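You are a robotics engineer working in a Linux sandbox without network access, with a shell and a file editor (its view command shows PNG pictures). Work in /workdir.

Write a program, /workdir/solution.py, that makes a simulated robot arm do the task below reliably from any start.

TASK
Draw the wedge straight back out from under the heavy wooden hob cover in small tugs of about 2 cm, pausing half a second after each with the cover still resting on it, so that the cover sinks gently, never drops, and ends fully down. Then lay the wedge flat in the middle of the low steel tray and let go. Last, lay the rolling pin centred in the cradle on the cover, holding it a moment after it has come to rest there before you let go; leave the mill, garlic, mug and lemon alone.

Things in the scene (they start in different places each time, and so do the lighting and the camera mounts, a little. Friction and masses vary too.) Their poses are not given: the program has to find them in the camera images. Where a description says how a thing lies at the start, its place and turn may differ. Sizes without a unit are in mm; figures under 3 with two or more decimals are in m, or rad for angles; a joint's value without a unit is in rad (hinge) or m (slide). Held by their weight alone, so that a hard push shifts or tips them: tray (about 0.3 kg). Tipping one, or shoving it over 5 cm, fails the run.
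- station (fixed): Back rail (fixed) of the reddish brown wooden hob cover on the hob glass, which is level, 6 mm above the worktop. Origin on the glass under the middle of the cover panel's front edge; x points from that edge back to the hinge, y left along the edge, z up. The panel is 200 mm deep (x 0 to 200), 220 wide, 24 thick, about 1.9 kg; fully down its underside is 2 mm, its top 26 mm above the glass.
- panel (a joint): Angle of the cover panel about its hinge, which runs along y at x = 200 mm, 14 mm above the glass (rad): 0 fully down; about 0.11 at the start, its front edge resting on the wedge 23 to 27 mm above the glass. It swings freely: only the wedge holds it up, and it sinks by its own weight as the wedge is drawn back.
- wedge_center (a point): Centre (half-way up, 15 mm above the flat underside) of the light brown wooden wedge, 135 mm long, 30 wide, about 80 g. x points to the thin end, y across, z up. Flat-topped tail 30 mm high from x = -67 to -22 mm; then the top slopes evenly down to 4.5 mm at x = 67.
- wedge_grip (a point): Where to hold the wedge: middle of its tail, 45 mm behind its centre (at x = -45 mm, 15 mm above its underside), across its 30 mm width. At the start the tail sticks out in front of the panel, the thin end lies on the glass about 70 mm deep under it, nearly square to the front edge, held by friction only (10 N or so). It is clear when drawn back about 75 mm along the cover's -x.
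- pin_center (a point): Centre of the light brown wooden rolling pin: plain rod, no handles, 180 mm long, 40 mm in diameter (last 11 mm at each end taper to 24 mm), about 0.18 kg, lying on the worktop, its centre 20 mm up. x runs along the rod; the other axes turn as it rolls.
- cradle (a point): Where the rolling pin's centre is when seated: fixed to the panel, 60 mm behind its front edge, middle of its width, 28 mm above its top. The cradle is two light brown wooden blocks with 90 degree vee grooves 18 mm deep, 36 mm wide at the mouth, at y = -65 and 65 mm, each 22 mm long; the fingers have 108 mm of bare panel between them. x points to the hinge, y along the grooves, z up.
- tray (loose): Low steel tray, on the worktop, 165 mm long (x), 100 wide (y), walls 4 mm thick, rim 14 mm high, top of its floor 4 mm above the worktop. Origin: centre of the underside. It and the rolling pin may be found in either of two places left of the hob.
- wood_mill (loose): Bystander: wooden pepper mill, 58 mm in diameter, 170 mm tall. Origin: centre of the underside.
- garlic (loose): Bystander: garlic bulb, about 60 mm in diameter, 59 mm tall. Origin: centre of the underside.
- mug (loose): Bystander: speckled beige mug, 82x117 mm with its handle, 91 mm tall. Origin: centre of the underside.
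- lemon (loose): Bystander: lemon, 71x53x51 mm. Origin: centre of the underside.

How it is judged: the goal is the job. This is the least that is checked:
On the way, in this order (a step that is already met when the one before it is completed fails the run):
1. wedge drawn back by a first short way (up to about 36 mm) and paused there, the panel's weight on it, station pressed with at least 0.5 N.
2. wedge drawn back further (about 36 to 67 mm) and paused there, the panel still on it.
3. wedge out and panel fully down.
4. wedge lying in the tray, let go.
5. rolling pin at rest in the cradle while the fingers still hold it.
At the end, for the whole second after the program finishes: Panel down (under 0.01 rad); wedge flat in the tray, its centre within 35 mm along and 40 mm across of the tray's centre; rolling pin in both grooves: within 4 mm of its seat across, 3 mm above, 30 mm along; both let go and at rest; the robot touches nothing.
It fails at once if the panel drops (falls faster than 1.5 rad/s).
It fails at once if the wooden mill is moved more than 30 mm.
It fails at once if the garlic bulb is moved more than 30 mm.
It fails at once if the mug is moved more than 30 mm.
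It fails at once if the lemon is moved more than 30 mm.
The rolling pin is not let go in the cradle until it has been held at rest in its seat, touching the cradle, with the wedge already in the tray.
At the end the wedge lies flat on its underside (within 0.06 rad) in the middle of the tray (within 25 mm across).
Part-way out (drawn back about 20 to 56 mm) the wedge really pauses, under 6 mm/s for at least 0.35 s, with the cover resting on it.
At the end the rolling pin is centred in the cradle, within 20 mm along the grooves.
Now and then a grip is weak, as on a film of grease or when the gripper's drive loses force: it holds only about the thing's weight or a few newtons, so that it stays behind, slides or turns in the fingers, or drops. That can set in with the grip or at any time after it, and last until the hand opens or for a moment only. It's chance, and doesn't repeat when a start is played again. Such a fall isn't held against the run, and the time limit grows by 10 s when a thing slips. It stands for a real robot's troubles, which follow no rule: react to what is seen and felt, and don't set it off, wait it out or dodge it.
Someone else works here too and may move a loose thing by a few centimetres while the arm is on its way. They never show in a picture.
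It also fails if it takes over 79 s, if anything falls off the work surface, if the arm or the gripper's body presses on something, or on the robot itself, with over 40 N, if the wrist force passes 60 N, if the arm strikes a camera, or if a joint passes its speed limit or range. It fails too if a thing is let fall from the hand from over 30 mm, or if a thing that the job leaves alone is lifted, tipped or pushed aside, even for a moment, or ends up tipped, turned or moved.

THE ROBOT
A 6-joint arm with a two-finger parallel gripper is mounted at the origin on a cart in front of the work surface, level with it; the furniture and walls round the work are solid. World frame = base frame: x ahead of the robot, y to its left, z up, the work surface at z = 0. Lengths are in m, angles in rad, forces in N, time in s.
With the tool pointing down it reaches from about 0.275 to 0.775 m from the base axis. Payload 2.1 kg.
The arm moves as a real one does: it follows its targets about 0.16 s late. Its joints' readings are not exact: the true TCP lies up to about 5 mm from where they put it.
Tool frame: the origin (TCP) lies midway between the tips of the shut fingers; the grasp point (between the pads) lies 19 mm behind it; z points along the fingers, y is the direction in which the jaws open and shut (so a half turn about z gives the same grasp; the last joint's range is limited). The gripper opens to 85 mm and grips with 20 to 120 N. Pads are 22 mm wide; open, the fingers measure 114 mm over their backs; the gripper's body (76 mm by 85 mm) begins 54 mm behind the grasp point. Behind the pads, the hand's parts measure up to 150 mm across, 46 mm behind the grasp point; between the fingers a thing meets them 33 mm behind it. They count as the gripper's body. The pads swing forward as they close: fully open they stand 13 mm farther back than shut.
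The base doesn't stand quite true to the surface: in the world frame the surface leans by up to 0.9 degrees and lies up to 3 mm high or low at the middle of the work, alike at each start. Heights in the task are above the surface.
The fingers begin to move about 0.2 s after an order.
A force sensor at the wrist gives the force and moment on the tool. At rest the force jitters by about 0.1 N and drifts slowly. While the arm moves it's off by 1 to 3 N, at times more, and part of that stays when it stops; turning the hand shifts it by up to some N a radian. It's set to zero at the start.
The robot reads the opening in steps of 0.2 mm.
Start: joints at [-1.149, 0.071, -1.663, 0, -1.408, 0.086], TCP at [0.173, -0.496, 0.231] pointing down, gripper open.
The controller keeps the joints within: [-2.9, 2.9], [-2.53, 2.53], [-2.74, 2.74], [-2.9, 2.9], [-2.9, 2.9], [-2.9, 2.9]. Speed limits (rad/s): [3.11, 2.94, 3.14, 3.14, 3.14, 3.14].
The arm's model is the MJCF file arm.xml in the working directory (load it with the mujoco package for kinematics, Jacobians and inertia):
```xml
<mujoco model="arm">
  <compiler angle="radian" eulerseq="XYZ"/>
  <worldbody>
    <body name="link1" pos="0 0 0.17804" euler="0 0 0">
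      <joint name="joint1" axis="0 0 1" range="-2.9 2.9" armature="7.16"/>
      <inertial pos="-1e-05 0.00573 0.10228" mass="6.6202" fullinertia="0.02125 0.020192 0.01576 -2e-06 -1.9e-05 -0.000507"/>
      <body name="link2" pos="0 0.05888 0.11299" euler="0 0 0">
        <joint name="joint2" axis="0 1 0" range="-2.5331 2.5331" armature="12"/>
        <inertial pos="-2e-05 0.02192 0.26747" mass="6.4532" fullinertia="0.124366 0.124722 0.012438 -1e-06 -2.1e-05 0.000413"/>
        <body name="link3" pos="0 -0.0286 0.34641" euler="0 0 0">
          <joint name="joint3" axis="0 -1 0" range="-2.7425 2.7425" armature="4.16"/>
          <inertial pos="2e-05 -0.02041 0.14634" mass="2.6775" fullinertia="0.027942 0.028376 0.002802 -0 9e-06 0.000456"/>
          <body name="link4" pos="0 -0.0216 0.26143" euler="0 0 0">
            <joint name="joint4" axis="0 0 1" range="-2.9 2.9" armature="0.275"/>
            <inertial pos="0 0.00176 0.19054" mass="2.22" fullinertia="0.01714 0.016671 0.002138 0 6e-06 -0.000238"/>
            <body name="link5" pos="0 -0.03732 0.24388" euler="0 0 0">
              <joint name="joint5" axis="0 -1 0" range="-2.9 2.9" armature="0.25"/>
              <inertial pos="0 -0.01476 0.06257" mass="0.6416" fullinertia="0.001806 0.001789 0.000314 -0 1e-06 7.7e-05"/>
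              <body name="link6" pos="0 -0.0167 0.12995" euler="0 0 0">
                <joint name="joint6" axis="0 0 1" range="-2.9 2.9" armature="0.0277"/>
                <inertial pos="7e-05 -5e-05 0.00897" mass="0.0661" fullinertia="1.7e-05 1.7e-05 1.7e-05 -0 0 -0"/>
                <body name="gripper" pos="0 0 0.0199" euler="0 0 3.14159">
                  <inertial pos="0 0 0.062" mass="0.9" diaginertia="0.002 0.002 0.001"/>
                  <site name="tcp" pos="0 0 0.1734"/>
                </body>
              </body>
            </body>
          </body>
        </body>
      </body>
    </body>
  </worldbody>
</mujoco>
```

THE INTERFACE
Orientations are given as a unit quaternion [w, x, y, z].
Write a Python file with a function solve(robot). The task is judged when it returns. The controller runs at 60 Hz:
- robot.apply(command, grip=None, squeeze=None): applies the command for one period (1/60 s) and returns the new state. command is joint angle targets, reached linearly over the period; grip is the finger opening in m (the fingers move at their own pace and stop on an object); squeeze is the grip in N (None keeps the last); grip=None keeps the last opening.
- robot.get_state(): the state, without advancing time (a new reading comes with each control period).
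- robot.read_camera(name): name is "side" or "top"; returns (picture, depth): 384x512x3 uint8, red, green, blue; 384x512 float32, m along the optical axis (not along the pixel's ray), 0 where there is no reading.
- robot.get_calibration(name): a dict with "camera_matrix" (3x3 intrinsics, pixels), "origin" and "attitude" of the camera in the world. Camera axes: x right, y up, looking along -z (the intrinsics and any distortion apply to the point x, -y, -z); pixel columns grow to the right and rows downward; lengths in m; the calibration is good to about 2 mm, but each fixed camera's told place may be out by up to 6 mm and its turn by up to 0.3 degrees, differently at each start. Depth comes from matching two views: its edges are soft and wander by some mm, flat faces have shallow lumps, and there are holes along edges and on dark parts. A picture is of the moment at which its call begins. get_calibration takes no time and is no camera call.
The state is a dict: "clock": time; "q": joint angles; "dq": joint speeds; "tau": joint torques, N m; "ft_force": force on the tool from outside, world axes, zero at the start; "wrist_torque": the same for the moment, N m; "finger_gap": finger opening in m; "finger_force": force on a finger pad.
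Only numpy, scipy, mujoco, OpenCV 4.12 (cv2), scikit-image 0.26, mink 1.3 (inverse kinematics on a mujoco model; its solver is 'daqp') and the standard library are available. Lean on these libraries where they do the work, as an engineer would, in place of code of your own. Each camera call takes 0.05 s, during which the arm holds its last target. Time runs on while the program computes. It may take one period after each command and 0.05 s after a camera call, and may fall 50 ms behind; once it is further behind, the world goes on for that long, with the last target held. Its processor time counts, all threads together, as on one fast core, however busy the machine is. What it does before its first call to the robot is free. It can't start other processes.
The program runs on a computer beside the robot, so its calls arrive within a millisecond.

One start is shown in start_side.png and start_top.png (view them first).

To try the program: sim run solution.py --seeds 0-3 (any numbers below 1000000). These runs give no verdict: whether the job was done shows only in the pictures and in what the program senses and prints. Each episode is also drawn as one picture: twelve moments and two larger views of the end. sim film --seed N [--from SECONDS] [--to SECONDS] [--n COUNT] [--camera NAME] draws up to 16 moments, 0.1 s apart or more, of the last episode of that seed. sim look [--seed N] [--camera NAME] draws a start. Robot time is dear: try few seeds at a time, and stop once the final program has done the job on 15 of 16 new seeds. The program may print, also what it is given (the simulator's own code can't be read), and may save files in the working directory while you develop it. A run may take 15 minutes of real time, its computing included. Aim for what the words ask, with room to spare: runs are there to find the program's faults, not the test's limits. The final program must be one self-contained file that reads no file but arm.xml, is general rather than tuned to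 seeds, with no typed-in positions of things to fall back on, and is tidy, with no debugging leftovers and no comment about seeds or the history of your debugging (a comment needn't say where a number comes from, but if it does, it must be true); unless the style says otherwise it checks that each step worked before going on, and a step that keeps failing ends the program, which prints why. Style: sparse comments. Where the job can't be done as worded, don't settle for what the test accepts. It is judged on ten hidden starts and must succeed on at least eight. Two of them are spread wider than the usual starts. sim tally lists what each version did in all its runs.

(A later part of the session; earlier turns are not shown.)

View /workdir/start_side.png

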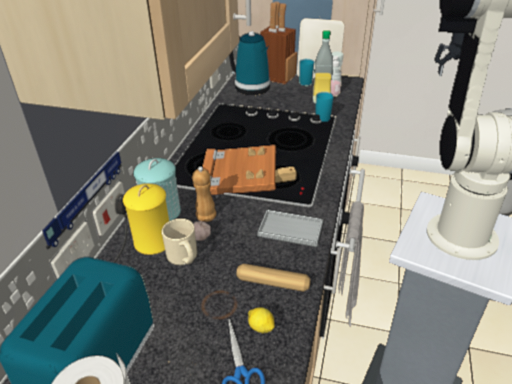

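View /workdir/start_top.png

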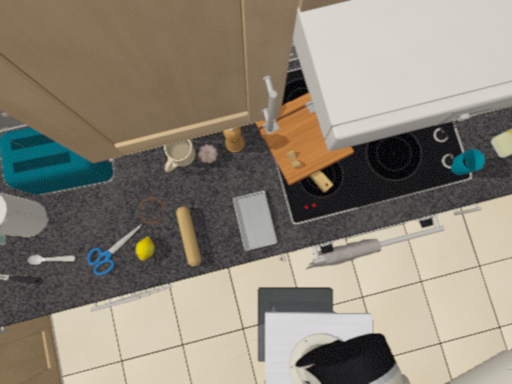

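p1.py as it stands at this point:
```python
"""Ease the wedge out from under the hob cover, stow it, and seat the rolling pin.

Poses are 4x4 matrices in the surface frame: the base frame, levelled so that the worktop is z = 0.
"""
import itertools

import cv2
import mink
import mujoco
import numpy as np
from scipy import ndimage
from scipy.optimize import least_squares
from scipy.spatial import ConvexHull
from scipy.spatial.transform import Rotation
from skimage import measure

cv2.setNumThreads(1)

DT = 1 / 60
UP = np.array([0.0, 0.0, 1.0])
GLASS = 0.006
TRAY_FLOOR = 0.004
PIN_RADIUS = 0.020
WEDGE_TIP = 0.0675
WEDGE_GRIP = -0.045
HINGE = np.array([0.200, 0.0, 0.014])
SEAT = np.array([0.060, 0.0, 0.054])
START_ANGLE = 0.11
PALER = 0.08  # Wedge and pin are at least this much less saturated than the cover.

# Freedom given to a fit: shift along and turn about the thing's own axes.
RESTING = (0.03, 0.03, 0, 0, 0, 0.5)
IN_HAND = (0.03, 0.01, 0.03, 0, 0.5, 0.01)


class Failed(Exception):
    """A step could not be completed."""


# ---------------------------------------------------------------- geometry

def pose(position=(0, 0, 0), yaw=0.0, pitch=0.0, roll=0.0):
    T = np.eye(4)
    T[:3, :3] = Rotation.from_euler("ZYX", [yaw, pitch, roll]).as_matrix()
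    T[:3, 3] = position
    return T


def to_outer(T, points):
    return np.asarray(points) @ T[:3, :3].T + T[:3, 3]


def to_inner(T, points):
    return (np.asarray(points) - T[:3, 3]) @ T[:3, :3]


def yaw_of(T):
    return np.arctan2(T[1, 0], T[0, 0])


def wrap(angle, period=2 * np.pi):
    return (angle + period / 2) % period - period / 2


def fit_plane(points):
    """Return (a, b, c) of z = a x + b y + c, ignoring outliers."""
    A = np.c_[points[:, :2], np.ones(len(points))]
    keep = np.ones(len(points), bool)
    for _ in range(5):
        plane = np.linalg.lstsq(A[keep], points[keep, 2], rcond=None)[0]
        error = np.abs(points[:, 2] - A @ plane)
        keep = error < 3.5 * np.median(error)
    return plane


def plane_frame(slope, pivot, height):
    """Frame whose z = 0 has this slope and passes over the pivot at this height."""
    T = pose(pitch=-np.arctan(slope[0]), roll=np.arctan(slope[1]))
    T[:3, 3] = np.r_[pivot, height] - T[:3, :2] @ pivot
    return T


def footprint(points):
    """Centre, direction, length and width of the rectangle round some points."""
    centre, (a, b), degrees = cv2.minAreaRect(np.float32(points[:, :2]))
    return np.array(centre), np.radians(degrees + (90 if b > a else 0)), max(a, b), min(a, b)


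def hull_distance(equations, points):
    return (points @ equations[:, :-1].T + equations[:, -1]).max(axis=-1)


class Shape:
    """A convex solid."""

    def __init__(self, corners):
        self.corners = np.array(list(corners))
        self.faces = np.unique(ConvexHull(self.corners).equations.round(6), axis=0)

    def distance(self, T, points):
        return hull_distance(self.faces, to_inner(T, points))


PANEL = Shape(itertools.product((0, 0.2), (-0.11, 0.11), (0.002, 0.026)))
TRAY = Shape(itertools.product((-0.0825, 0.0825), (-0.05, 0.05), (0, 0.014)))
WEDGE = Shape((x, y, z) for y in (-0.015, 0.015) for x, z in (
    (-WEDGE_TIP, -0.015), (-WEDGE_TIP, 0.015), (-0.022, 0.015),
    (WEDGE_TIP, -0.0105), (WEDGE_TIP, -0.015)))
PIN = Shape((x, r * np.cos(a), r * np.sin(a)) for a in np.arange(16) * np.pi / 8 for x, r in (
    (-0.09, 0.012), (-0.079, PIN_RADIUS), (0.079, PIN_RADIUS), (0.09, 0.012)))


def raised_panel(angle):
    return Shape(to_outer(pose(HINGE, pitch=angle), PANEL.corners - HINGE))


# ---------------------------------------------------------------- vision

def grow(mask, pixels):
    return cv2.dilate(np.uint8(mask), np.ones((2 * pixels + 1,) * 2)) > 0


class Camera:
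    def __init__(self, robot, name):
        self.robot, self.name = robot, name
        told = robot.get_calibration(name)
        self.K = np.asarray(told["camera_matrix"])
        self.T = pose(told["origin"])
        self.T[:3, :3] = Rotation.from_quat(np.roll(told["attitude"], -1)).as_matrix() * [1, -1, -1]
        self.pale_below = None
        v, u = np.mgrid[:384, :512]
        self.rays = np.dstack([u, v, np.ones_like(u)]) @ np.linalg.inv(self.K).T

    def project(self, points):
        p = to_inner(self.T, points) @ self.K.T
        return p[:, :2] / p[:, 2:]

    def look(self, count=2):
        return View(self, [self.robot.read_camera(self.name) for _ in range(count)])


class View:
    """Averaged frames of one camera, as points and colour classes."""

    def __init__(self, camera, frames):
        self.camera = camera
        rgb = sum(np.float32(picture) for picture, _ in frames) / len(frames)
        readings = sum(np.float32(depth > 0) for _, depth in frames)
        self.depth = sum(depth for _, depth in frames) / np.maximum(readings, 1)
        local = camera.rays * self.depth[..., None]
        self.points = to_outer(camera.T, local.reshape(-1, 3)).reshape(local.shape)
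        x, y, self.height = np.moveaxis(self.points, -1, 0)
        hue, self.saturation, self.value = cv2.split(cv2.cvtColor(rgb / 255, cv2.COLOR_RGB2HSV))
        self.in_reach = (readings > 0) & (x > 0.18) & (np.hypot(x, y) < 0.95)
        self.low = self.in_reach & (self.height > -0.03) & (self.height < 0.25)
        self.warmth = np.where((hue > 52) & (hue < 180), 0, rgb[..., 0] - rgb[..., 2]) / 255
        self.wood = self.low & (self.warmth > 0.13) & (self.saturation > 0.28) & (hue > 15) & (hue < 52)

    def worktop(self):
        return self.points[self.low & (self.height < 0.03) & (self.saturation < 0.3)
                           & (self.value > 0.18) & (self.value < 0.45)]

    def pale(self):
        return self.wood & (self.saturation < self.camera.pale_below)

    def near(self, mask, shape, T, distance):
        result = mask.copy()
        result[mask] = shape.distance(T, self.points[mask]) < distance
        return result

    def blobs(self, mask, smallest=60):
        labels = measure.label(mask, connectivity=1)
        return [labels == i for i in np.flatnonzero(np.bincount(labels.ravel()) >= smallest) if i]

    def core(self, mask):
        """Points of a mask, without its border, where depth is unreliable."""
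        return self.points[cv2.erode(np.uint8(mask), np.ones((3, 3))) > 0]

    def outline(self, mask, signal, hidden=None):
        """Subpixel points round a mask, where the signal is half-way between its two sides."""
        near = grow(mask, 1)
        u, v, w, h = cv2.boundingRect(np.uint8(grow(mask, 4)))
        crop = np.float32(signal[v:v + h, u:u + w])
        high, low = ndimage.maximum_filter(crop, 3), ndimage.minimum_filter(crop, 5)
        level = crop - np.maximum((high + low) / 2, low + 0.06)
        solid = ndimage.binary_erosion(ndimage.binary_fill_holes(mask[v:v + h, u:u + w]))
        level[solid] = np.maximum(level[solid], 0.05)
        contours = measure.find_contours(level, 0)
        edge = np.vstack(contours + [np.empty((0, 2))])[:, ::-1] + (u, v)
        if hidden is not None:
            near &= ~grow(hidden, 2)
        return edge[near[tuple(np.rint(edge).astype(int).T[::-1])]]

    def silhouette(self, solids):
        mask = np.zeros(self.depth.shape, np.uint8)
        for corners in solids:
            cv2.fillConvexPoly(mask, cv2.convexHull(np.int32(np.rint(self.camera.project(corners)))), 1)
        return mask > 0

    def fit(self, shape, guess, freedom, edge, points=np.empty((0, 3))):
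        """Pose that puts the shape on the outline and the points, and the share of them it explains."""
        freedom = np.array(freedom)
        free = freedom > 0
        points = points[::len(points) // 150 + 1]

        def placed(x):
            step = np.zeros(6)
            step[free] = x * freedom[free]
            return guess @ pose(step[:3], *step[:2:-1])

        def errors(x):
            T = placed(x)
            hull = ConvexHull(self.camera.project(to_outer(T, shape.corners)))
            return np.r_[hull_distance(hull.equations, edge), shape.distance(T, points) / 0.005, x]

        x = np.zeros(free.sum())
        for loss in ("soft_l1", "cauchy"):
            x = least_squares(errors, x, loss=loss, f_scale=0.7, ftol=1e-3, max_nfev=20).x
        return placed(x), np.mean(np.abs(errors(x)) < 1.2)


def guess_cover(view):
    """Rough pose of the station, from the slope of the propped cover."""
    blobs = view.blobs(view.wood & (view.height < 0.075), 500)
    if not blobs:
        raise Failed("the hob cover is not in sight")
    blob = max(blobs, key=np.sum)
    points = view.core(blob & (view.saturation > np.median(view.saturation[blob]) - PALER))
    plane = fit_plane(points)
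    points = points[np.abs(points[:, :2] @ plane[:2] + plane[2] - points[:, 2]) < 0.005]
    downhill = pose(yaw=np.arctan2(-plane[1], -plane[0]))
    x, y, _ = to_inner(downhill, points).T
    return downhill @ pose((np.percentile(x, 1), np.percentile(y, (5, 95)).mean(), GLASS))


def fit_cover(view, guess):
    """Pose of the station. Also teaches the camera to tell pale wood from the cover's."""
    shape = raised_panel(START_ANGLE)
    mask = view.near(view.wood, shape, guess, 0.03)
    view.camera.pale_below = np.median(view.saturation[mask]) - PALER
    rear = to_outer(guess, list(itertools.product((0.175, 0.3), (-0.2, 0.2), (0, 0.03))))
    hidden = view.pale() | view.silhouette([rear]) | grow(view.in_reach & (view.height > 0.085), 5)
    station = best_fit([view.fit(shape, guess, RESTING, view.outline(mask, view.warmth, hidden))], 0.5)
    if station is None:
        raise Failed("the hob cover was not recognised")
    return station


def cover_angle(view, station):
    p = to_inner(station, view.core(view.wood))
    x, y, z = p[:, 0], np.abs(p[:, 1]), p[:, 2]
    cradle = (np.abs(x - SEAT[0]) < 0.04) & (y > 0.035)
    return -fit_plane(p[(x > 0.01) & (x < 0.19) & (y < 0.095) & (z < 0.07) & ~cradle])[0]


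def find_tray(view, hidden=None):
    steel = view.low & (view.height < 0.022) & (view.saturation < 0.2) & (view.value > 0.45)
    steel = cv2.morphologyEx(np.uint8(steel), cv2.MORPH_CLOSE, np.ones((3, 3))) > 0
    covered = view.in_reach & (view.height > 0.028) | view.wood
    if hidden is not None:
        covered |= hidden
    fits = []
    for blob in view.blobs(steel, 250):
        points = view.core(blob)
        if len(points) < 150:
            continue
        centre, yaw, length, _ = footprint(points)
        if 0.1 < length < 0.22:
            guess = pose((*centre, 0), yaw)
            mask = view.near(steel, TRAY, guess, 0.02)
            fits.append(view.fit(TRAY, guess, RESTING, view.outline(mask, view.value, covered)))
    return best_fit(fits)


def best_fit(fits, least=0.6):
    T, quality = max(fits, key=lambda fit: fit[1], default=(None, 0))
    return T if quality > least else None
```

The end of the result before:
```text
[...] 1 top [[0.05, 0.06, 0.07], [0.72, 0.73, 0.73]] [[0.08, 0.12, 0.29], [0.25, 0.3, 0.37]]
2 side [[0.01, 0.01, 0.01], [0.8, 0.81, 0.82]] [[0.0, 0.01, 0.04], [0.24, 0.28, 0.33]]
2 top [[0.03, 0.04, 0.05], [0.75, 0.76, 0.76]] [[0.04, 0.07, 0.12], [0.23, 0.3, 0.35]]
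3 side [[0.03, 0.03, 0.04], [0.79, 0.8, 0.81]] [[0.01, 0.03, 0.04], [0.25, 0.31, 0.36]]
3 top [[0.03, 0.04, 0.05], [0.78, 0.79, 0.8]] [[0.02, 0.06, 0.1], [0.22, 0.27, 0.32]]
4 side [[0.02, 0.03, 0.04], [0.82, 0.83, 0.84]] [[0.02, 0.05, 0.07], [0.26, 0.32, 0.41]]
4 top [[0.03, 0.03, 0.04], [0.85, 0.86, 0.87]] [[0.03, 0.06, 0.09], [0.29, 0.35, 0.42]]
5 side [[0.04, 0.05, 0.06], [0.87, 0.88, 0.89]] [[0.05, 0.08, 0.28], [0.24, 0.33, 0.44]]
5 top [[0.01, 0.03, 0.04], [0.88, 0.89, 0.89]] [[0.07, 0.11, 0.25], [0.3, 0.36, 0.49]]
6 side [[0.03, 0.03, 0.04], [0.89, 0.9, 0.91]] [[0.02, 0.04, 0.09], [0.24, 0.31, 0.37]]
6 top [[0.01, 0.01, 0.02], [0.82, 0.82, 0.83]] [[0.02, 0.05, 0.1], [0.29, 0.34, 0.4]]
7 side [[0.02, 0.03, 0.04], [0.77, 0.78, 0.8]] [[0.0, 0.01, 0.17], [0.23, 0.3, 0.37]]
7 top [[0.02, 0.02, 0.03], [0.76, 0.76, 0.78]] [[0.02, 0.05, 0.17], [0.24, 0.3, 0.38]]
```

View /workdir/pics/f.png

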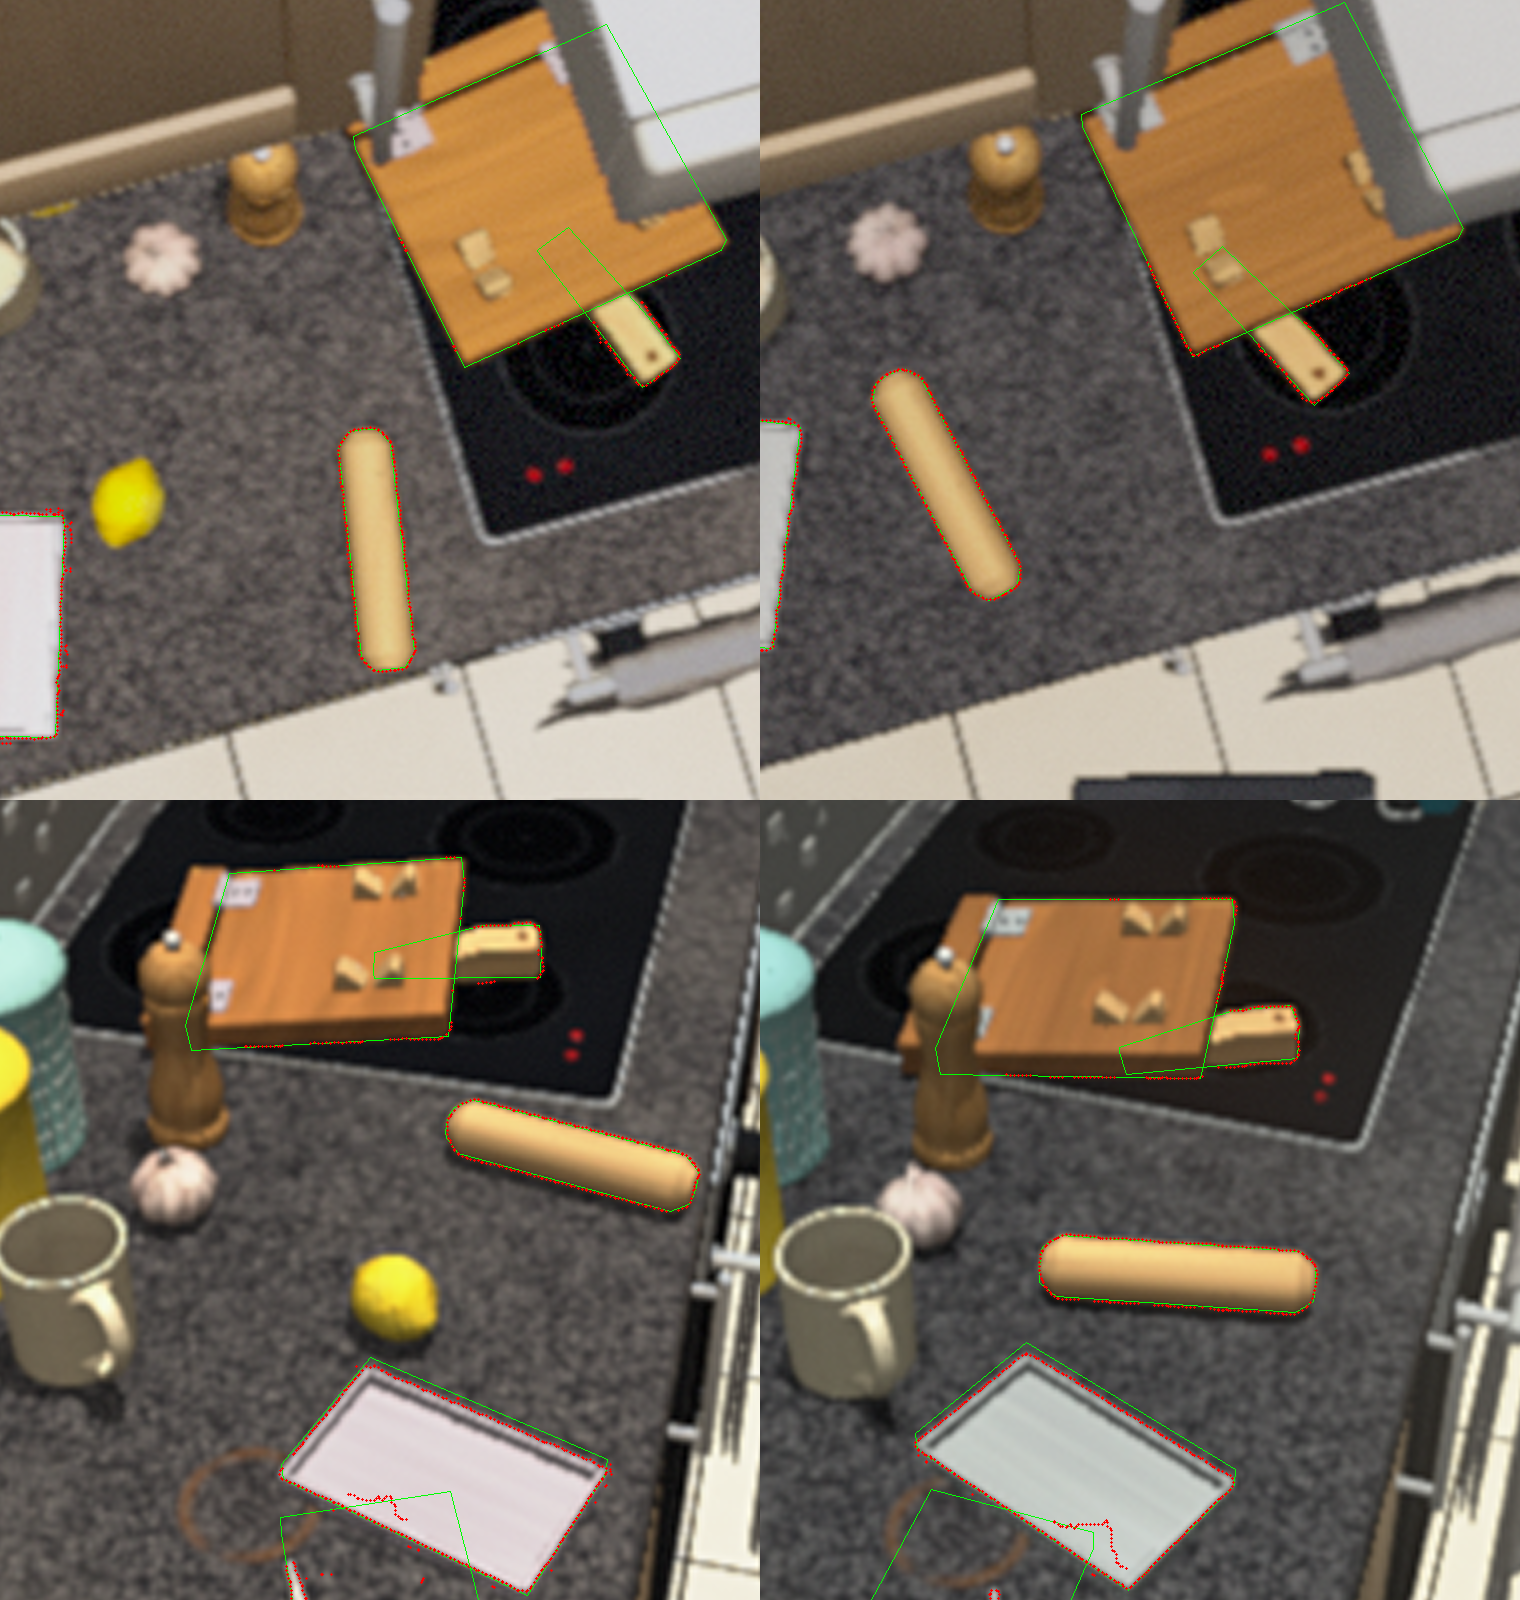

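```bash
cd /workdir; python - <<'E'
s=open('p1.py').read()
s=s.replace("(view.value > 0.45)\n    steel","(view.value > 0.52)\n    steel")
s=s.replace('''            fits.append(view.fit(TRAY, guess, RESTING, view.outline(mask, view.value, covered)))
''','''            edge = view.outline(mask, view.value, covered)
            # Walls in shade are as dark as the worktop, which leaves the rim as the outline.
            fits += [view.fit(shape, guess, RESTING, edge) for shape in (TRAY, TRAY_RIM)]
''').replace('''WEDGE = Shape''','''TRAY_RIM = Shape(itertools.product((-0.0825, 0.0825), (-0.05, 0.05), (0.013, 0.014)))
WEDGE = Shape''').replace("length, _ = footprint","length, width = footprint").replace("if 0.1 < length < 0.22:","if 0.1 < length < 0.22 and width > 0.03:")
s=s.replace('''def find_tray(view, hidden=None):''','''def find_tray(view, hidden=False):''').replace('''| view.wood
    if hidden is not None:
        covered |= hidden
''','''| view.wood | hidden
''')
s=s.replace('''        freedom = np.array(freedom)
''','''        if len(edge) < 12:
            return guess, 0.0
        freedom = np.array(freedom)
''').replace('''        near = grow(mask, 1)
''','''        if not mask.any():
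            return np.empty((0, 2))
        near = grow(mask, 1)
''')
open('p1.py','w').write(s)
E
python t1.py | cut -d'T' -f2
cat > p2.py <<'E'


def loose_wood(view, station):
    """Pale wood that is not part of the cradle."""
    mask = view.pale()
    x, y, z = np.abs(to_inner(station, view.points[mask]) - (SEAT[0], 0, 0.03)).T
    mask[mask] = ~((x < 0.035) & (np.abs(y - 0.065) < 0.025) & (z < 0.02))
    return mask


def fit_wedge_tail(view, station, guess=None, hidden=False, freedom=RESTING):
    """Pose of the wedge on the glass, from the part in front of the cover."""
    mask = view.pale() & (view.height < 0.05)
    x, y, _ = to_inner(station, view.points[mask]).T
    mask[mask] = (x < -0.003) & (x > -0.2) & (np.abs(y) < 0.14)
    points = view.core(mask)
    if len(points) < 10:
        return None
    if guess is None:
        guess = pose((*np.median(points[:, :2], axis=0), GLASS + 0.015), yaw_of(station)) @ pose((0.035, 0, 0))
    cover = view.silhouette([to_outer(station, raised_panel(cover_angle(view, station)).corners)])
    return best_fit([view.fit(WEDGE, guess, freedom, view.outline(mask, view.warmth, cover | hidden), points)])


def find_lying(view, station, shape, hidden=False):
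    """Pose of the wedge or the pin, wherever it lies."""
    pale = loose_wood(view, station) & (view.height < 0.1)
    hidden = hidden | view.in_reach & (view.height > 0.1)
    length = np.ptp(shape.corners[:, 0])
    pieces = [b for b in view.blobs(pale, 40) if len(view.core(b)) > 10]
    # The fingers can cut a thing in two in the picture.
    cut = [b for b in pieces if (grow(b, 2) & hidden).any()]
    fits = []
    for mask in pieces + [a | b for a, b in itertools.combinations(cut, 2)]:
        points = view.core(mask)
        centre, yaw, long, wide = footprint(points)
        if not (0.6 * length < long < length + 0.015 and wide < 0.06):
            continue
        edge = view.outline(mask, view.warmth, hidden)
        top = np.percentile(points[:, 2], 95)
        if shape is PIN:
            guesses = [pose((*centre, top - PIN_RADIUS), yaw)]
        else:
            guesses = [pose((*centre, top - 0.015), yaw + turn) for turn in (0, np.pi)]
        fits += [view.fit(shape, guess, LYING, edge, points) for guess in guesses]
    return best_fit(fits, 0.7)


# ---------------------------------------------------------------- arm

class Arm:
    """Moves the hand, fingers down. A hand pose is (x, y, z, yaw) of the TCP."""

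    def __init__(self, robot):
        self.robot = robot
        model = mujoco.MjModel.from_xml_path("arm.xml")
        self.commanded, self.measured = mink.Configuration(model), mink.Configuration(model)
        self.task = mink.FrameTask("tcp", "site", position_cost=1.0, orientation_cost=0.3)
        self.limits = [mink.ConfigurationLimit(model, min_distance_from_limits=0.03),
                       mink.VelocityLimit(model, {model.joint(i).name: 2.2 for i in range(6)})]
        self.state = robot.get_state()
        self.commanded.update(self.state["q"])
        self.set_surface(np.eye(4))

    def set_surface(self, surface):
        self.surface = surface
        self.target = self.where()

    def where(self):
        self.measured.update(self.state["q"])
        T = np.linalg.inv(self.surface) @ self.measured.get_transform_frame_to_world("tcp", "site").as_matrix()
        return np.r_[T[:3, 3], yaw_of(T)]

    def frame(self):
        here = self.where()
        return pose(here[:3], here[3])

    @property
    def gap(self):
        return self.state["finger_gap"]

    @property
    def force(self):
        return np.array(self.state["ft_force"])

    def solids(self):
        """Convex pieces that enclose the hand."""
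        half = self.gap / 2
        pieces = [itertools.product((-0.04, 0.04), (-0.045, 0.045), (0.07, 0.3))]
        for side in (-1, 1):
            pieces.append(itertools.product((-0.012, 0.012), (side * half, side * (half + 0.015)), (0, 0.05)))
            pieces.append([(x, side * y, z) for x in (-0.018, 0.018) for y, z in (
                (half, 0.045), (half + 0.03, 0.05), (0.075, 0.1), (0, 0.1))])
        return [to_outer(self.frame(), list(piece)) for piece in pieces]

    def step(self, target=None, **fingers):
        if target is not None:
            self.target = np.array(target, float)
        goal = self.surface @ pose(self.target[:3], self.target[3], roll=np.pi)
        self.task.set_target(mink.SE3.from_matrix(goal))
        speed = mink.solve_ik(self.commanded, [self.task], DT, "daqp", damping=1e-6, limits=self.limits)
        self.commanded.integrate_inplace(speed, DT)
        self.state = self.robot.apply(self.commanded.q, **fingers)

    def wait(self, seconds):
        """Hold still and return the force at the end."""
        forces = []
        for _ in range(round(seconds / DT)):
            self.step()
            forces.append(self.force)
        return np.mean(forces[-6:], axis=0)

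    def nearest_yaw(self, yaw):
        """The yaw, give or take half turns, that needs least turning and suits the last joint."""
        turn = wrap(yaw - self.target[3], np.pi)
        if abs(self.commanded.q[5] - turn) > 2.2:
            turn += np.pi * np.sign(self.commanded.q[5] - turn)
        return self.target[3] + turn

    def path(self, goal, speed):
        start = self.target.copy()
        change = np.asarray(goal) - start
        distance = np.linalg.norm(change[:3])
        seconds = max(distance / speed, 2.0 * np.sqrt(distance), abs(change[3]) / 0.9, 0.2)
        s = np.linspace(0, 1, round(seconds / DT) + 1)[1:, None]
        return start + change * s ** 3 * (10 - 15 * s + 6 * s ** 2)

    def move(self, goal, speed=0.25, settle=0.0, guard=20.0):
        """Move in a line. On meeting something, back off a little and return False."""
        calm = self.force
        path = self.path(goal, speed)
        for i, target in enumerate(path):
            self.step(target)
            if np.linalg.norm(self.force - calm) > guard:
                for back in np.linspace(target, path[max(i - 18, 0)], 6):
                    self.step(back)
                self.wait(0.4)
                return False
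        if settle:
            self.wait(settle)
        return True

    def rise(self, height, speed=0.15, settle=0.0):
        self.move([*self.target[:2], max(height, self.target[2]), self.target[3]], speed, settle, np.inf)

    def touch_down(self, lowest, calm, press, speed=0.008):
        """Sink until pushed back by this much more than the calm force. Return the height, or None."""
        while self.target[2] > lowest:
            self.step(self.target - (0, 0, speed * DT, 0))
            if self.force[2] - calm[2] > press:
                height = self.where()[2]
                self.step(self.target + (0, 0, speed * LAG, 0))
                return height
        return None

    def close(self, width, squeeze):
        """Close gently on a thing of this width and tell whether it is between the pads."""
        for gap in np.arange(self.gap, width - 0.006, -0.05 * DT):
            self.step(grip=gap, squeeze=squeeze)
        self.step(grip=0.0, squeeze=squeeze)
        self.wait(0.5)
        return self.holds(width)

    def holds(self, width):
        return abs(self.gap - width) < 0.006

    def open(self, gap):
        for opening in np.arange(self.gap, gap, 0.06 * DT):
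            self.step(grip=opening)
        self.step(grip=gap)
        for _ in range(90):
            if self.gap > gap - 0.003:
                return
            self.step()
        raise Failed("the fingers do not open")


# ---------------------------------------------------------------- the job

class Job:
    def __init__(self, robot):
        self.arm = Arm(robot)
        self.side, self.top = Camera(robot, "side"), Camera(robot, "top")

    def run(self):
        self.survey()
        self.draw_wedge()
        self.stow_wedge()
        self.seat_pin()

    def survey(self):
        """Level both cameras on the worktop, find everything and split the cameras' disagreement."""
        cameras = self.side, self.top
        worktops = [camera.look().worktop() for camera in cameras]
        pivot = np.median(np.vstack(worktops)[:, :2], axis=0)
        planes = np.array([fit_plane(points[::3]) for points in worktops])
        heights = planes @ (*pivot, 1)
        for camera, plane, height in zip(cameras, planes, heights):
            camera.T = np.linalg.inv(plane_frame(plane, pivot, height)) @ camera.T
        # The base gives the worktop's height more exactly than the cameras do.
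        self.arm.set_surface(plane_frame(planes.mean(axis=0), pivot, 0.3 * heights.mean()))

        views = [camera.look(3) for camera in cameras]
        stations = [fit_cover(views[0], guess_cover(views[0]))]
        stations.append(fit_cover(views[1], stations[0]))
        self.station = pose((stations[0][:3, 3] + stations[1][:3, 3]) / 2, np.mean([yaw_of(s) for s in stations]))
        for camera, station in zip(cameras, stations):
            camera.T[:3, 3] += self.station[:3, 3] - station[:3, 3]

        view = self.top.look(3)
        self.wedge = fit_wedge_tail(view, self.station)
        self.tray = find_tray(view)
        self.pin = find_lying(view, self.station, PIN)
        for name in ("wedge", "tray", "pin"):
            if getattr(self, name) is None:
                raise Failed(f"the {name} was not found")
        self.clutter = view.core(view.low & (view.height > 0.015) & ~grow(view.in_reach & ~view.low, 4))

    def look(self):
        """A side view, and the part of it that the hand may hide."""
        view = self.side.look()
        return view, view.silhouette(self.arm.solids())

    def clear_height(self, goal, radius):
        """Height of the tallest thing within this radius of the way to the goal."""
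        start = self.arm.target[:2]
        way, offset = goal[:2] - start, self.clutter[:, :2] - start
        along = np.clip(offset @ way / max(way @ way, 1e-9), 0, 1)
        near = np.linalg.norm(offset - np.outer(along, way), axis=1) < radius
        return np.max(self.clutter[near, 2], initial=0.015)

    def travel(self, goal, radius=0.08):
        """Go over to a hand pose, no lower than it and clear of what stands on the way."""
        height = max(goal[2], self.clear_height(np.asarray(goal), radius) + 0.03)
        if self.arm.target[2] < height - 0.005:
            self.arm.rise(height)
        self.arm.move([*goal[:2], height, goal[3]], settle=0.25)

    def pick(self, thing, locate, grip_at, width, floor):
        """Grasp a thing, following it if it is moved meanwhile. Return whether it is held."""
        arm = self.arm

        def grasp(T):
            return np.r_[to_outer(T, (grip_at, 0, 0))[:2], floor + TIP_CLEARANCE, arm.nearest_yaw(yaw_of(T))]

        def moved():
            nonlocal thing
            seen = locate(thing)
            if seen is None:
                return False
            change = grasp(seen) - grasp(thing)
            if np.linalg.norm(change[:2]) < 0.007 and abs(wrap(change[3], np.pi)) < 0.17:
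                return False
            thing = seen
            return True

        arm.step(grip=width + 0.034)
        for _ in range(5):
            self.travel(grasp(thing) + (0, 0, width + 0.015, 0), 0.06)
            if moved():
                continue
            if arm.move(grasp(thing), 0.07, settle=0.2, guard=10.0) and not moved():
                if arm.close(width, SQUEEZE):
                    return True
                arm.open(width + 0.034)
        return False

    def see_held(self, shape, grip_at, width, view, hand):
        """Pose of the thing in the fingers, or None if it is not there."""
        if not self.arm.holds(width):
            return None
        frame = self.arm.frame()
        mask = loose_wood(view, self.station)
        x, y, z = to_inner(frame, view.points[mask]).T
        mask[mask] = (np.abs(y) < width / 2 + 0.015) & (np.hypot(x, z) < 0.14)
        edge, points = view.outline(mask, view.warmth, hand), view.core(mask & ~hand)
        fits = []
        for pitch in (0, 0.5, -0.5, 1.1):
            for turn in (0, np.pi) if shape is WEDGE else (0,):
                guess = frame @ pose((0, 0, width / 2 - TIP_CLEARANCE), turn, pitch) @ pose((-grip_at, 0, 0))
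                fits.append(view.fit(shape, guess, IN_HAND, edge, points))
            if best_fit(fits, 0.8) is not None:
                break
        return best_fit(fits, 0.5)

    # ---- the wedge, from under the cover

    def wedge_depth(self):
        return to_inner(self.station, to_outer(self.wedge, WEDGE.corners))[:, 0].max()

    def locate_tail(self, guess):
        view, hand = self.look()
        return fit_wedge_tail(view, self.station, guess, hand)

    def tug(self, distance, speed, calm):
        """Pull back, leaning on the wedge a little so that it stays flat on the glass, then pause."""
        arm = self.arm
        goal = arm.target - distance * np.r_[self.station[:3, 0], 0]
        height = arm.target[2]
        for target in [*arm.path(goal, speed), *[goal] * round((LAG + PAUSE) / DT)]:
            height += np.clip(0.0002 * (arm.force[2] - calm[2] - 4.0), -0.003, 0.003) * DT
            arm.step([*target[:2], max(height, goal[2] - 0.002), target[3]])

    def draw_wedge(self):
        arm = self.arm
        if not self.pick(self.wedge, self.locate_tail, WEDGE_GRIP, WEDGE_WIDTH, GLASS):
            raise Failed("the wedge could not be grasped")
        calm = np.zeros(3)
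        self.tug(0, 0.02, calm)
        stride = np.clip((self.wedge_depth() - 0.012) / 3, 0.017, 0.022)
        for i in range(5):
            view, hand = self.look()
            seen = fit_wedge_tail(view, self.station, self.wedge, hand)
            print(arm.state["clock"], "depth", self.wedge_depth(), None if seen is None else (to_inner(self.wedge, seen[:3, 3])*1000).round(1), cover_angle(view, self.station))
            if i == 4: break
            d = stride if i < 3 else 0.024
            self.tug(d, 0.02 if i < 3 else 0.01, calm)
            self.wedge[:3, 3] -= d * self.station[:3, 0]

    def stow_wedge(self):
        arm = self.arm
        arm.rise(0.035, settle=0.25)
        held = self.see_held(WEDGE, WEDGE_GRIP, WEDGE_WIDTH, *self.look())
        for i in range(2):
            rel = np.linalg.inv(arm.frame()) @ held
            print("held", rel[:3, 3].round(4), rel[2, 0], self.tray[:2, 3])
            yaw = arm.nearest_yaw(yaw_of(self.tray))
            goal = np.r_[self.tray[:2, 3] - to_outer(pose(yaw=yaw), rel[:3, 3])[:2], 0.04, yaw]
            if i == 0: self.travel(goal, 0.12)
            arm.move(goal, settle=0.3)
            view, hand = self.look()
            held = self.see_held(WEDGE, WEDGE_GRIP, WEDGE_WIDTH, view, hand)
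            tray = find_tray(view, hand)
            if tray is not None: self.tray = tray
            else: print("no tray")
        arm.move([*goal[:2], TRAY_FLOOR + TIP_CLEARANCE + 0.008, yaw])
        print("touch", arm.touch_down(0.0, arm.wait(0.3), 3.0))
        arm.wait(0.3)
        arm.open(0.046)
        arm.rise(0.09, settle=0.2)
        view, hand = self.look()
        w = find_lying(view, self.station, WEDGE, hand)
        print("in tray", None if w is None else (np.linalg.inv(self.tray) @ w).round(3))

    def seat_pin(self):
        arm = self.arm
        def locate(g):
            view, hand = self.look()
            p = find_lying(view, self.station, PIN, hand)
            print("pin", None if p is None else to_inner(g, p[:3, 3]))
            return p
        self.pick(self.pin, locate, 0, 0.04, 0)
        arm.rise(0.03, settle=0.25)
        held = self.see_held(PIN, 0, 0.04, *self.look())
        rel = np.linalg.inv(arm.frame()) @ held
        print("held", rel[:3, 3].round(4), rel[2, 0])
        yaw = arm.nearest_yaw(yaw_of(self.station) + np.pi / 2)
        seat = to_outer(self.station, SEAT)
        goal = np.r_[seat[:2] - to_outer(pose(yaw=yaw), rel[:3, 3])[:2], seat[2] - PIN_RADIUS + TIP_CLEARANCE, yaw]
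        across = np.r_[self.station[:3, 0], 0]
        self.travel(goal - 0.12 * across + (0, 0, 0.03, 0), 0.1)
        held = self.see_held(PIN, 0, 0.04, *self.look())
        if held is not None:
            rel = np.linalg.inv(arm.frame()) @ held
            print("held", rel[:3, 3].round(4), rel[2, 0])
        arm.move(goal + (0, 0, 0.03, 0))
        arm.move(goal + (0, 0, 0.015, 0))
        calm = arm.wait(0.4)
        self.look()
        hs = []
        for o in (-0.005, 0.005):
            arm.move(goal + o * across + (0, 0, 0.015, 0))
            hs.append(arm.touch_down(goal[2] - 0.01, calm, 2.0))
            print(hs, goal[2], (arm.wait(0.3) - calm) @ self.station[:3, :3])
            arm.rise(goal[2] + 0.015)
        arm.move(goal + (hs[0] - hs[1]) / 2 * across + (0, 0, 0.01, 0))
        print(arm.touch_down(goal[2] - 0.01, calm, 3.0))
        print((arm.wait(0.8) - calm) @ self.station[:3, :3])
        arm.open(0.065)
        arm.rise(0.1)
        arm.move(arm.target - 0.13 * across, settle=0.3)
        self.look(); self.top.look()


def solve(robot):
    try:
        Job(robot).run()
    except Failed as reason:
        print(f"Stopped: {reason}.")
E
python - <<'E'
s=open('p1.py').read()
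s=s.replace("UP = np.array([0.0, 0.0, 1.0])\n","LAG = 0.16\nPAUSE = 0.5\nSQUEEZE = 60.0\nTIP_CLEARANCE = 0.008\n\n").replace("WEDGE_TIP = 0.0675\n","WEDGE_WIDTH = 0.030\nWEDGE_TIP = 0.0675\n").replace("IN_HAND =","LYING = (0.03, 0.03, 0.01, 0, 0.1, 0.5)\nIN_HAND =")
open('p1.py','w').write(s)
E
cat > wrap.py <<'E'

_solve=solve
def solve(robot):
    import pickle,traceback
    np.set_printoptions(suppress=True,precision=4,linewidth=200)
    class R:
        log=[];frames=[];g=None
        def apply(s,c,grip=None,squeeze=None):
            st=robot.apply(c,grip=grip,squeeze=squeeze);s.log.append((np.array(c),grip,st));s.st=st;return st
        def get_state(s): s.st=robot.get_state();return s.st
        def get_calibration(s,n): return robot.get_calibration(n)
        def read_camera(s,n):
            f=robot.read_camera(n);s.frames.append((n,s.st,f));return f
    r=R();jobs=[];oi=Job.__init__
    def init(s,rb): jobs.append(s);oi(s,rb)
    Job.__init__=init
    try: _solve(r)
    except BaseException: print(traceback.format_exc())
    j=jobs[0];k=int(abs(robot.get_calibration("top")["origin"][0])*1e7)%100000
    print("log",k,"end",r.st["clock"])
    pickle.dump(dict(log=r.log,frames=r.frames,cal={n:robot.get_calibration(n) for n in("side","top")},surface=j.arm.surface,station=getattr(j,"station",None),cams={c.name:(c.T,c.pale_below) for c in(j.side,j.top)}),open(f"data/run_{k}.pkl","wb"))
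E
cat p1.py p2.py wrap.py > dev.py; sim run dev.py --seeds 0-1
```

```text
 [423.3 407.6   9.7] P [469.4 259.2  -9.1] [1.0, 0.91, 0.76, 0.93, 1.0] 0.14
 [427.7 408.1   9.2] P [474.1 259.2  -9.5] [1.0, 0.99, 0.98, 0.99, 1.0] 0.08
 [351.7 427.1  -5.1] P [458.5 282.3  -3.6] [1.0, 0.81, 0.86, 1.0, 1.0] 0.09
 [348.5 437.7  -4.6] P [455.3 293.2  -3.7] [1.0, 1.0, 0.96, 0.99, 1.0] 0.07
 [468.2 305.4  -1.7] P [411.9 447.5  39.9] [1.0, 1.0, 0.67, 0.96, 0.99] 0.08
 [464.1 300.3  -2.4] P [410.2 444.7  39.8] [1.0, 0.91, 0.86, 0.99, 0.98] 0.07
 [434.3 263.   -2. ] P [376.3 425.4  -3.8] [1.0, 0.64, 0.85, 0.96, 1.0] 0.08
 [435.  256.8  -2.7] P [375.9 420.6  -3.5] [1.0, 0.98, 0.97, 1.0, 1.0] 0.07
 [418.6 467.3  -1.8] P [402.9 276.1  17.4] [1.0, 0.5, 0.89, 0.95, 1.0] 0.09
 [415.2 469.5  -2.5] P [397.7 277.5  17.1] [1.0, 0.98, 0.98, 1.0, 1.0] 0.07
 [359.1 448.2  -1.7] P [412.6 156.7   5. ] [1.0, 0.7, 0.99, 0.95, 1.0] 0.09
 [358.8 452.2  -2. ] P [409.8 159.7   5. ] [1.0, 0.93, 0.91, 0.99, 1.0] 0.07
 [367.2 409.6 -14.2] P [420.1 193.6 -14.7] [1.0, 0.8, 0.81, 0.92, 1.0] 0.08
 [367.8 402.4 -13.9] P [420.3 187.7 -14.4] [1.0, 1.0, 1.0, 1.0, 0.99] 0.07
 [416.4 452.1  -6.7] P [447.3 283.6  27.6] [1.0, 0.54, 0.99, 0.97, 1.0] 0.08
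 [418.4 447.9  -6.8] P [448.7 278.7  27.4] [1.0, 1.0, 1.0, 1.0, 1.0] 0.07
seed 0: stopped at 42.55 s: the program stopped with an error, or used up its computing time (42.55 s)
  peaks (forces smoothed over 0.04 s; joint_speed as a share of its limit): {'wrist_N': 15.33, 'joint_speed': 0.57}
  printed:
    Traceback (most recent call last):
      File "/workdir/dev.py", line 698, in solve
        pickle.dump(dict(log=r.log,frames=r.frames,cal={n:robot.get_calibration(n) for n in("side","top")},surface=j.arm.surface,station=getattr(j,"station",None),cams={c.name:(c.T,c.pale_below) for c in(j.side,j.top)}),open(f"data/run_{k}.pkl","wb"))
        ~~~~~~~~~~~^^^^^^^^^^^^^^^^^^^^^^^^^^^^^^^^^^^^^^^^^^^^^^^^^^^^^^^^^^^^^^^^^^^^^^^^^^^^^^^^^^^^^^^^^^^^^^^^^^^^^^^^^^^^^^^^^^^^^^^^^^^^^^^^^^^^^^^^^^^^^^^^^^^^^^^^^^^^^^^^^^^^^^^^^^^^^^^^^^^^^^^^^^^^^^^^^^^^^^^^^^^^^^^^^^^^^^^^^^^^^^^^^^^^^^^^
    OSError: [Errno 27] File too large
    9.5167 depth 0.06973706657867151 None 0.11247082281349098
    11.25 depth 0.05049137771911431 [ 2.4 -5.2  0. ] 0.08657374562844845
    12.9833 depth 0.0312456888595571 [ 4.4 -3.4  0. ] 0.059167328713190005
    14.7167 depth 0.011999999999999891 [ 3.7 -2.3  0. ] 0.03139040633651008
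    17.8833 depth -0.012000000000000148 [ 3.4 -2.2  0. ] 0.009731034146804941
    held [ 0.0489 -0.0032  0.0056] 0.013977884975402916 [0.4258 0.4078]
    no tray
    held [ 0.0511 -0.0026  0.0086] -0.01622058811291136 [0.4258 0.4078]
    no tray
    touch 0.010917261052112865
    in tray [[ 0.999  0.043  0.019 -0.   ]
     [-0.043  0.999 -0.001 -0.001]
     [-0.019  0.     1.     0.019]
     [ 0.     0.     0.     1.   ]]
    pin [ 0.002  -0.0008  0.0005]
    pin [ 0.0023 -0.0012 -0.0003]
    held [-0.0014 -0.0022  0.0109] 0.0029504480832811854
    held [-0.0013 -0.0018  0.0117] 0.0013309239865798414
    [np.float64(0.05359153318624048)] 0.047999999999999994 [3.1469 0.0146 3.3225]
    [np.float64(0.05359153318624048), np.float64(0.055315105703593485)] 0.047999999999999994 [-2.5526 -0.2091  6.1545]
    0.049760529479423346
    [-0.683   1.6077  8.6195]
    log 89716 end 42.35
seed 1: stopped at 48.15 s: the program stopped with an error, or used up its computing time (48.15 s)
  peaks (forces smoothed over 0.04 s; joint_speed as a share of its limit): {'wrist_N': 15.4, 'joint_speed': 0.56}
  printed:
    Traceback (most recent call last):
      File "/workdir/dev.py", line 698, in solve
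        pickle.dump(dict(log=r.log,frames=r.frames,cal={n:robot.get_calibration(n) for n in("side","top")},surface=j.arm.surface,station=getattr(j,"station",None),cams={c.name:(c.T,c.pale_below) for c in(j.side,j.top)}),open(f"data/run_{k}.pkl","wb"))
        ~~~~~~~~~~~^^^^^^^^^^^^^^^^^^^^^^^^^^^^^^^^^^^^^^^^^^^^^^^^^^^^^^^^^^^^^^^^^^^^^^^^^^^^^^^^^^^^^^^^^^^^^^^^^^^^^^^^^^^^^^^^^^^^^^^^^^^^^^^^^^^^^^^^^^^^^^^^^^^^^^^^^^^^^^^^^^^^^^^^^^^^^^^^^^^^^^^^^^^^^^^^^^^^^^^^^^^^^^^^^^^^^^^^^^^^^^^^^^^^^^^^
    OSError: [Errno 27] File too large
    9.4333 depth 0.07037169447751448 None 0.09728414429570825
    11.1667 depth 0.05091446298500966 [ 4.7 -0.1  0. ] 0.07545594551851853
    12.9 depth 0.03145723149250483 [ 2.5 -0.9  0. ] 0.056191306406317636
    14.6333 depth 0.012000000000000009 [7.3 0.5 0. ] 0.022686794240506496
    17.8 depth -0.011999999999999861 [6.2 0.  0. ] 0.0019457041762116593
    held [ 0.059  -0.0014  0.0036] -0.006459587476726758 [0.3487 0.4319]
    held [ 0.0522 -0.0027  0.0083] -0.0131237524527077 [0.3527 0.4332]
    no tray
    touch 0.011507773087080213
    in tray [[-0.997 -0.075 -0.     0.   ]
     [ 0.075 -0.997  0.     0.001]
     [-0.     0.     1.     0.02 ]
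     [ 0.     0.     0.     1.   ]]
    pin [-0.0029 -0.0012 -0.0001]
    pin [ 0.1389 -0.1379 -0.0037]
    pin [-0.1845  0.1201  0.0292]
    pin [ 0.0328 -0.0001 -0.0017]
    pin [-0.0003  0.0004 -0.0007]
    pin [-0.0004  0.0004 -0.0006]
    held [ 0.0007 -0.0016  0.0105] 0.0069997973669220686
    held [ 0.0022 -0.0025  0.0117] 0.04703894315409869
    [np.float64(0.056219992568247945)] 0.047999999999999994 [ 2.564  -0.0562  4.0948]
    [np.float64(0.056219992568247945), np.float64(0.05116808066020527)] 0.047999999999999994 [-5.336  -0.3314  7.7811]
    0.049910209008791076
    [ 2.8565 -0.6751  4.6761]
    log 86797 end 47.95
seed 0 drawn, picture: /workdir/pics/film_10_0.png
seed 1 drawn, picture: /workdir/pics/film_10_1.png
2 run
```

View /workdir/pics/film_10_1.png

```bash
cd /workdir; ls -la data; rm data/run_*
```

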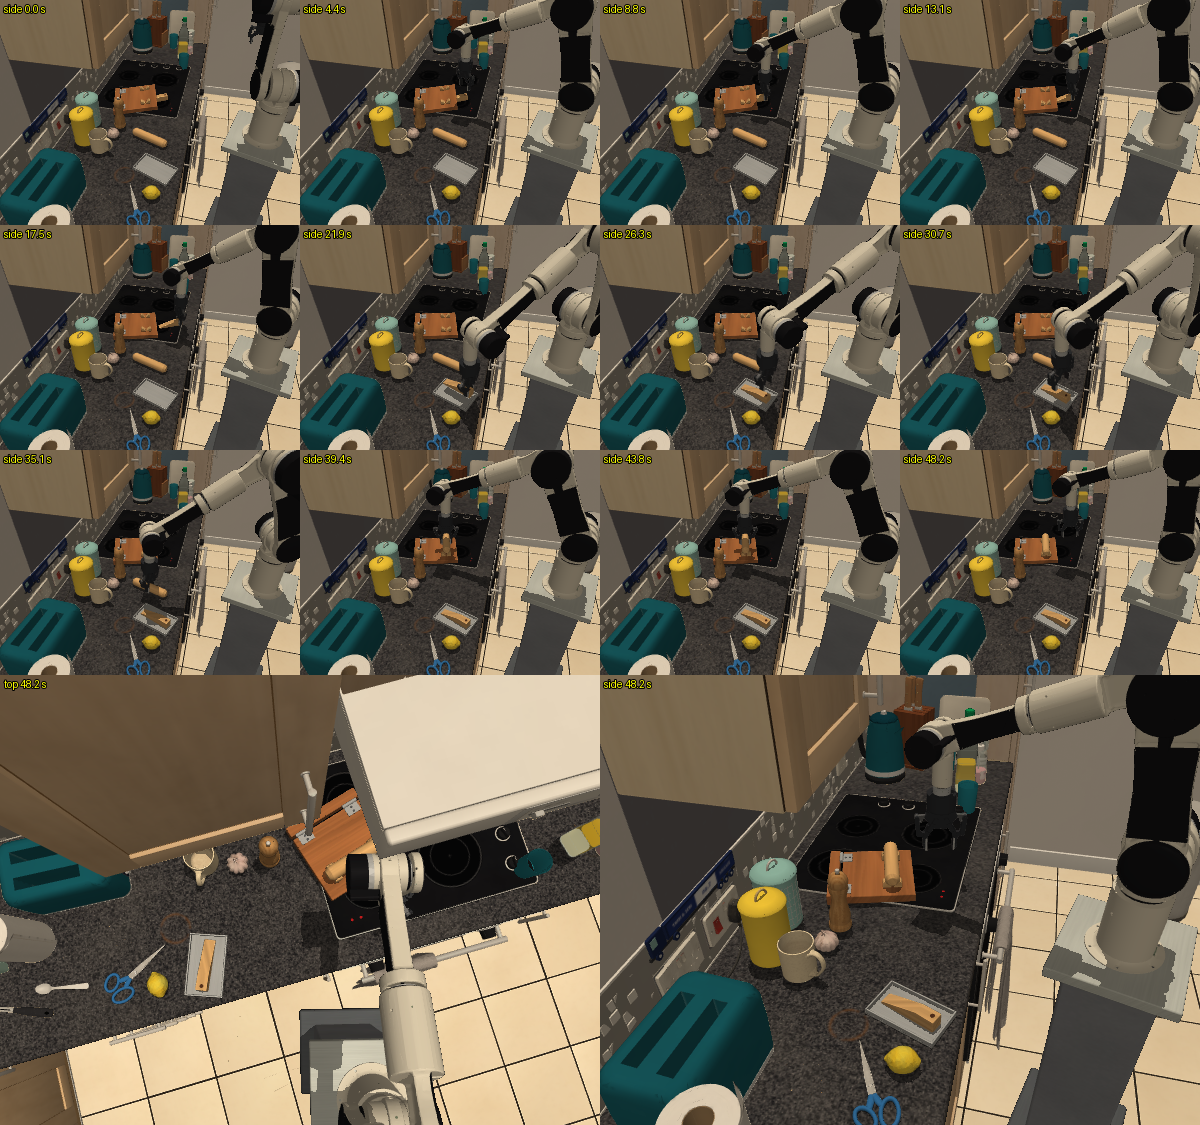

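```text
total 195624
drwxr-xr-x 2 agent agent     4096 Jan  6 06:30 .
drwxr-xr-x 4 agent agent     4096 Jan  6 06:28 ..
-rw-r--r-- 1 agent agent 67108864 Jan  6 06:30 run_86797.pkl
-rw-r--r-- 1 agent agent 67108864 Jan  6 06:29 run_89716.pkl
-rw-r--r-- 1 agent agent  8259294 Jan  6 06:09 s0.pkl
-rw-r--r-- 1 agent agent  8259294 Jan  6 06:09 s1.pkl
-rw-r--r-- 1 agent agent  8259294 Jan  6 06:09 s2.pkl
-rw-r--r-- 1 agent agent  8259294 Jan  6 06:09 s3.pkl
-rw-r--r-- 1 agent agent  8259294 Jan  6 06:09 s4.pkl
-rw-r--r-- 1 agent agent  8259294 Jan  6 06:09 s5.pkl
-rw-r--r-- 1 agent agent  8259294 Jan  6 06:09 s6.pkl
-rw-r--r-- 1 agent agent  8259294 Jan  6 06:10 s7.pkl
```

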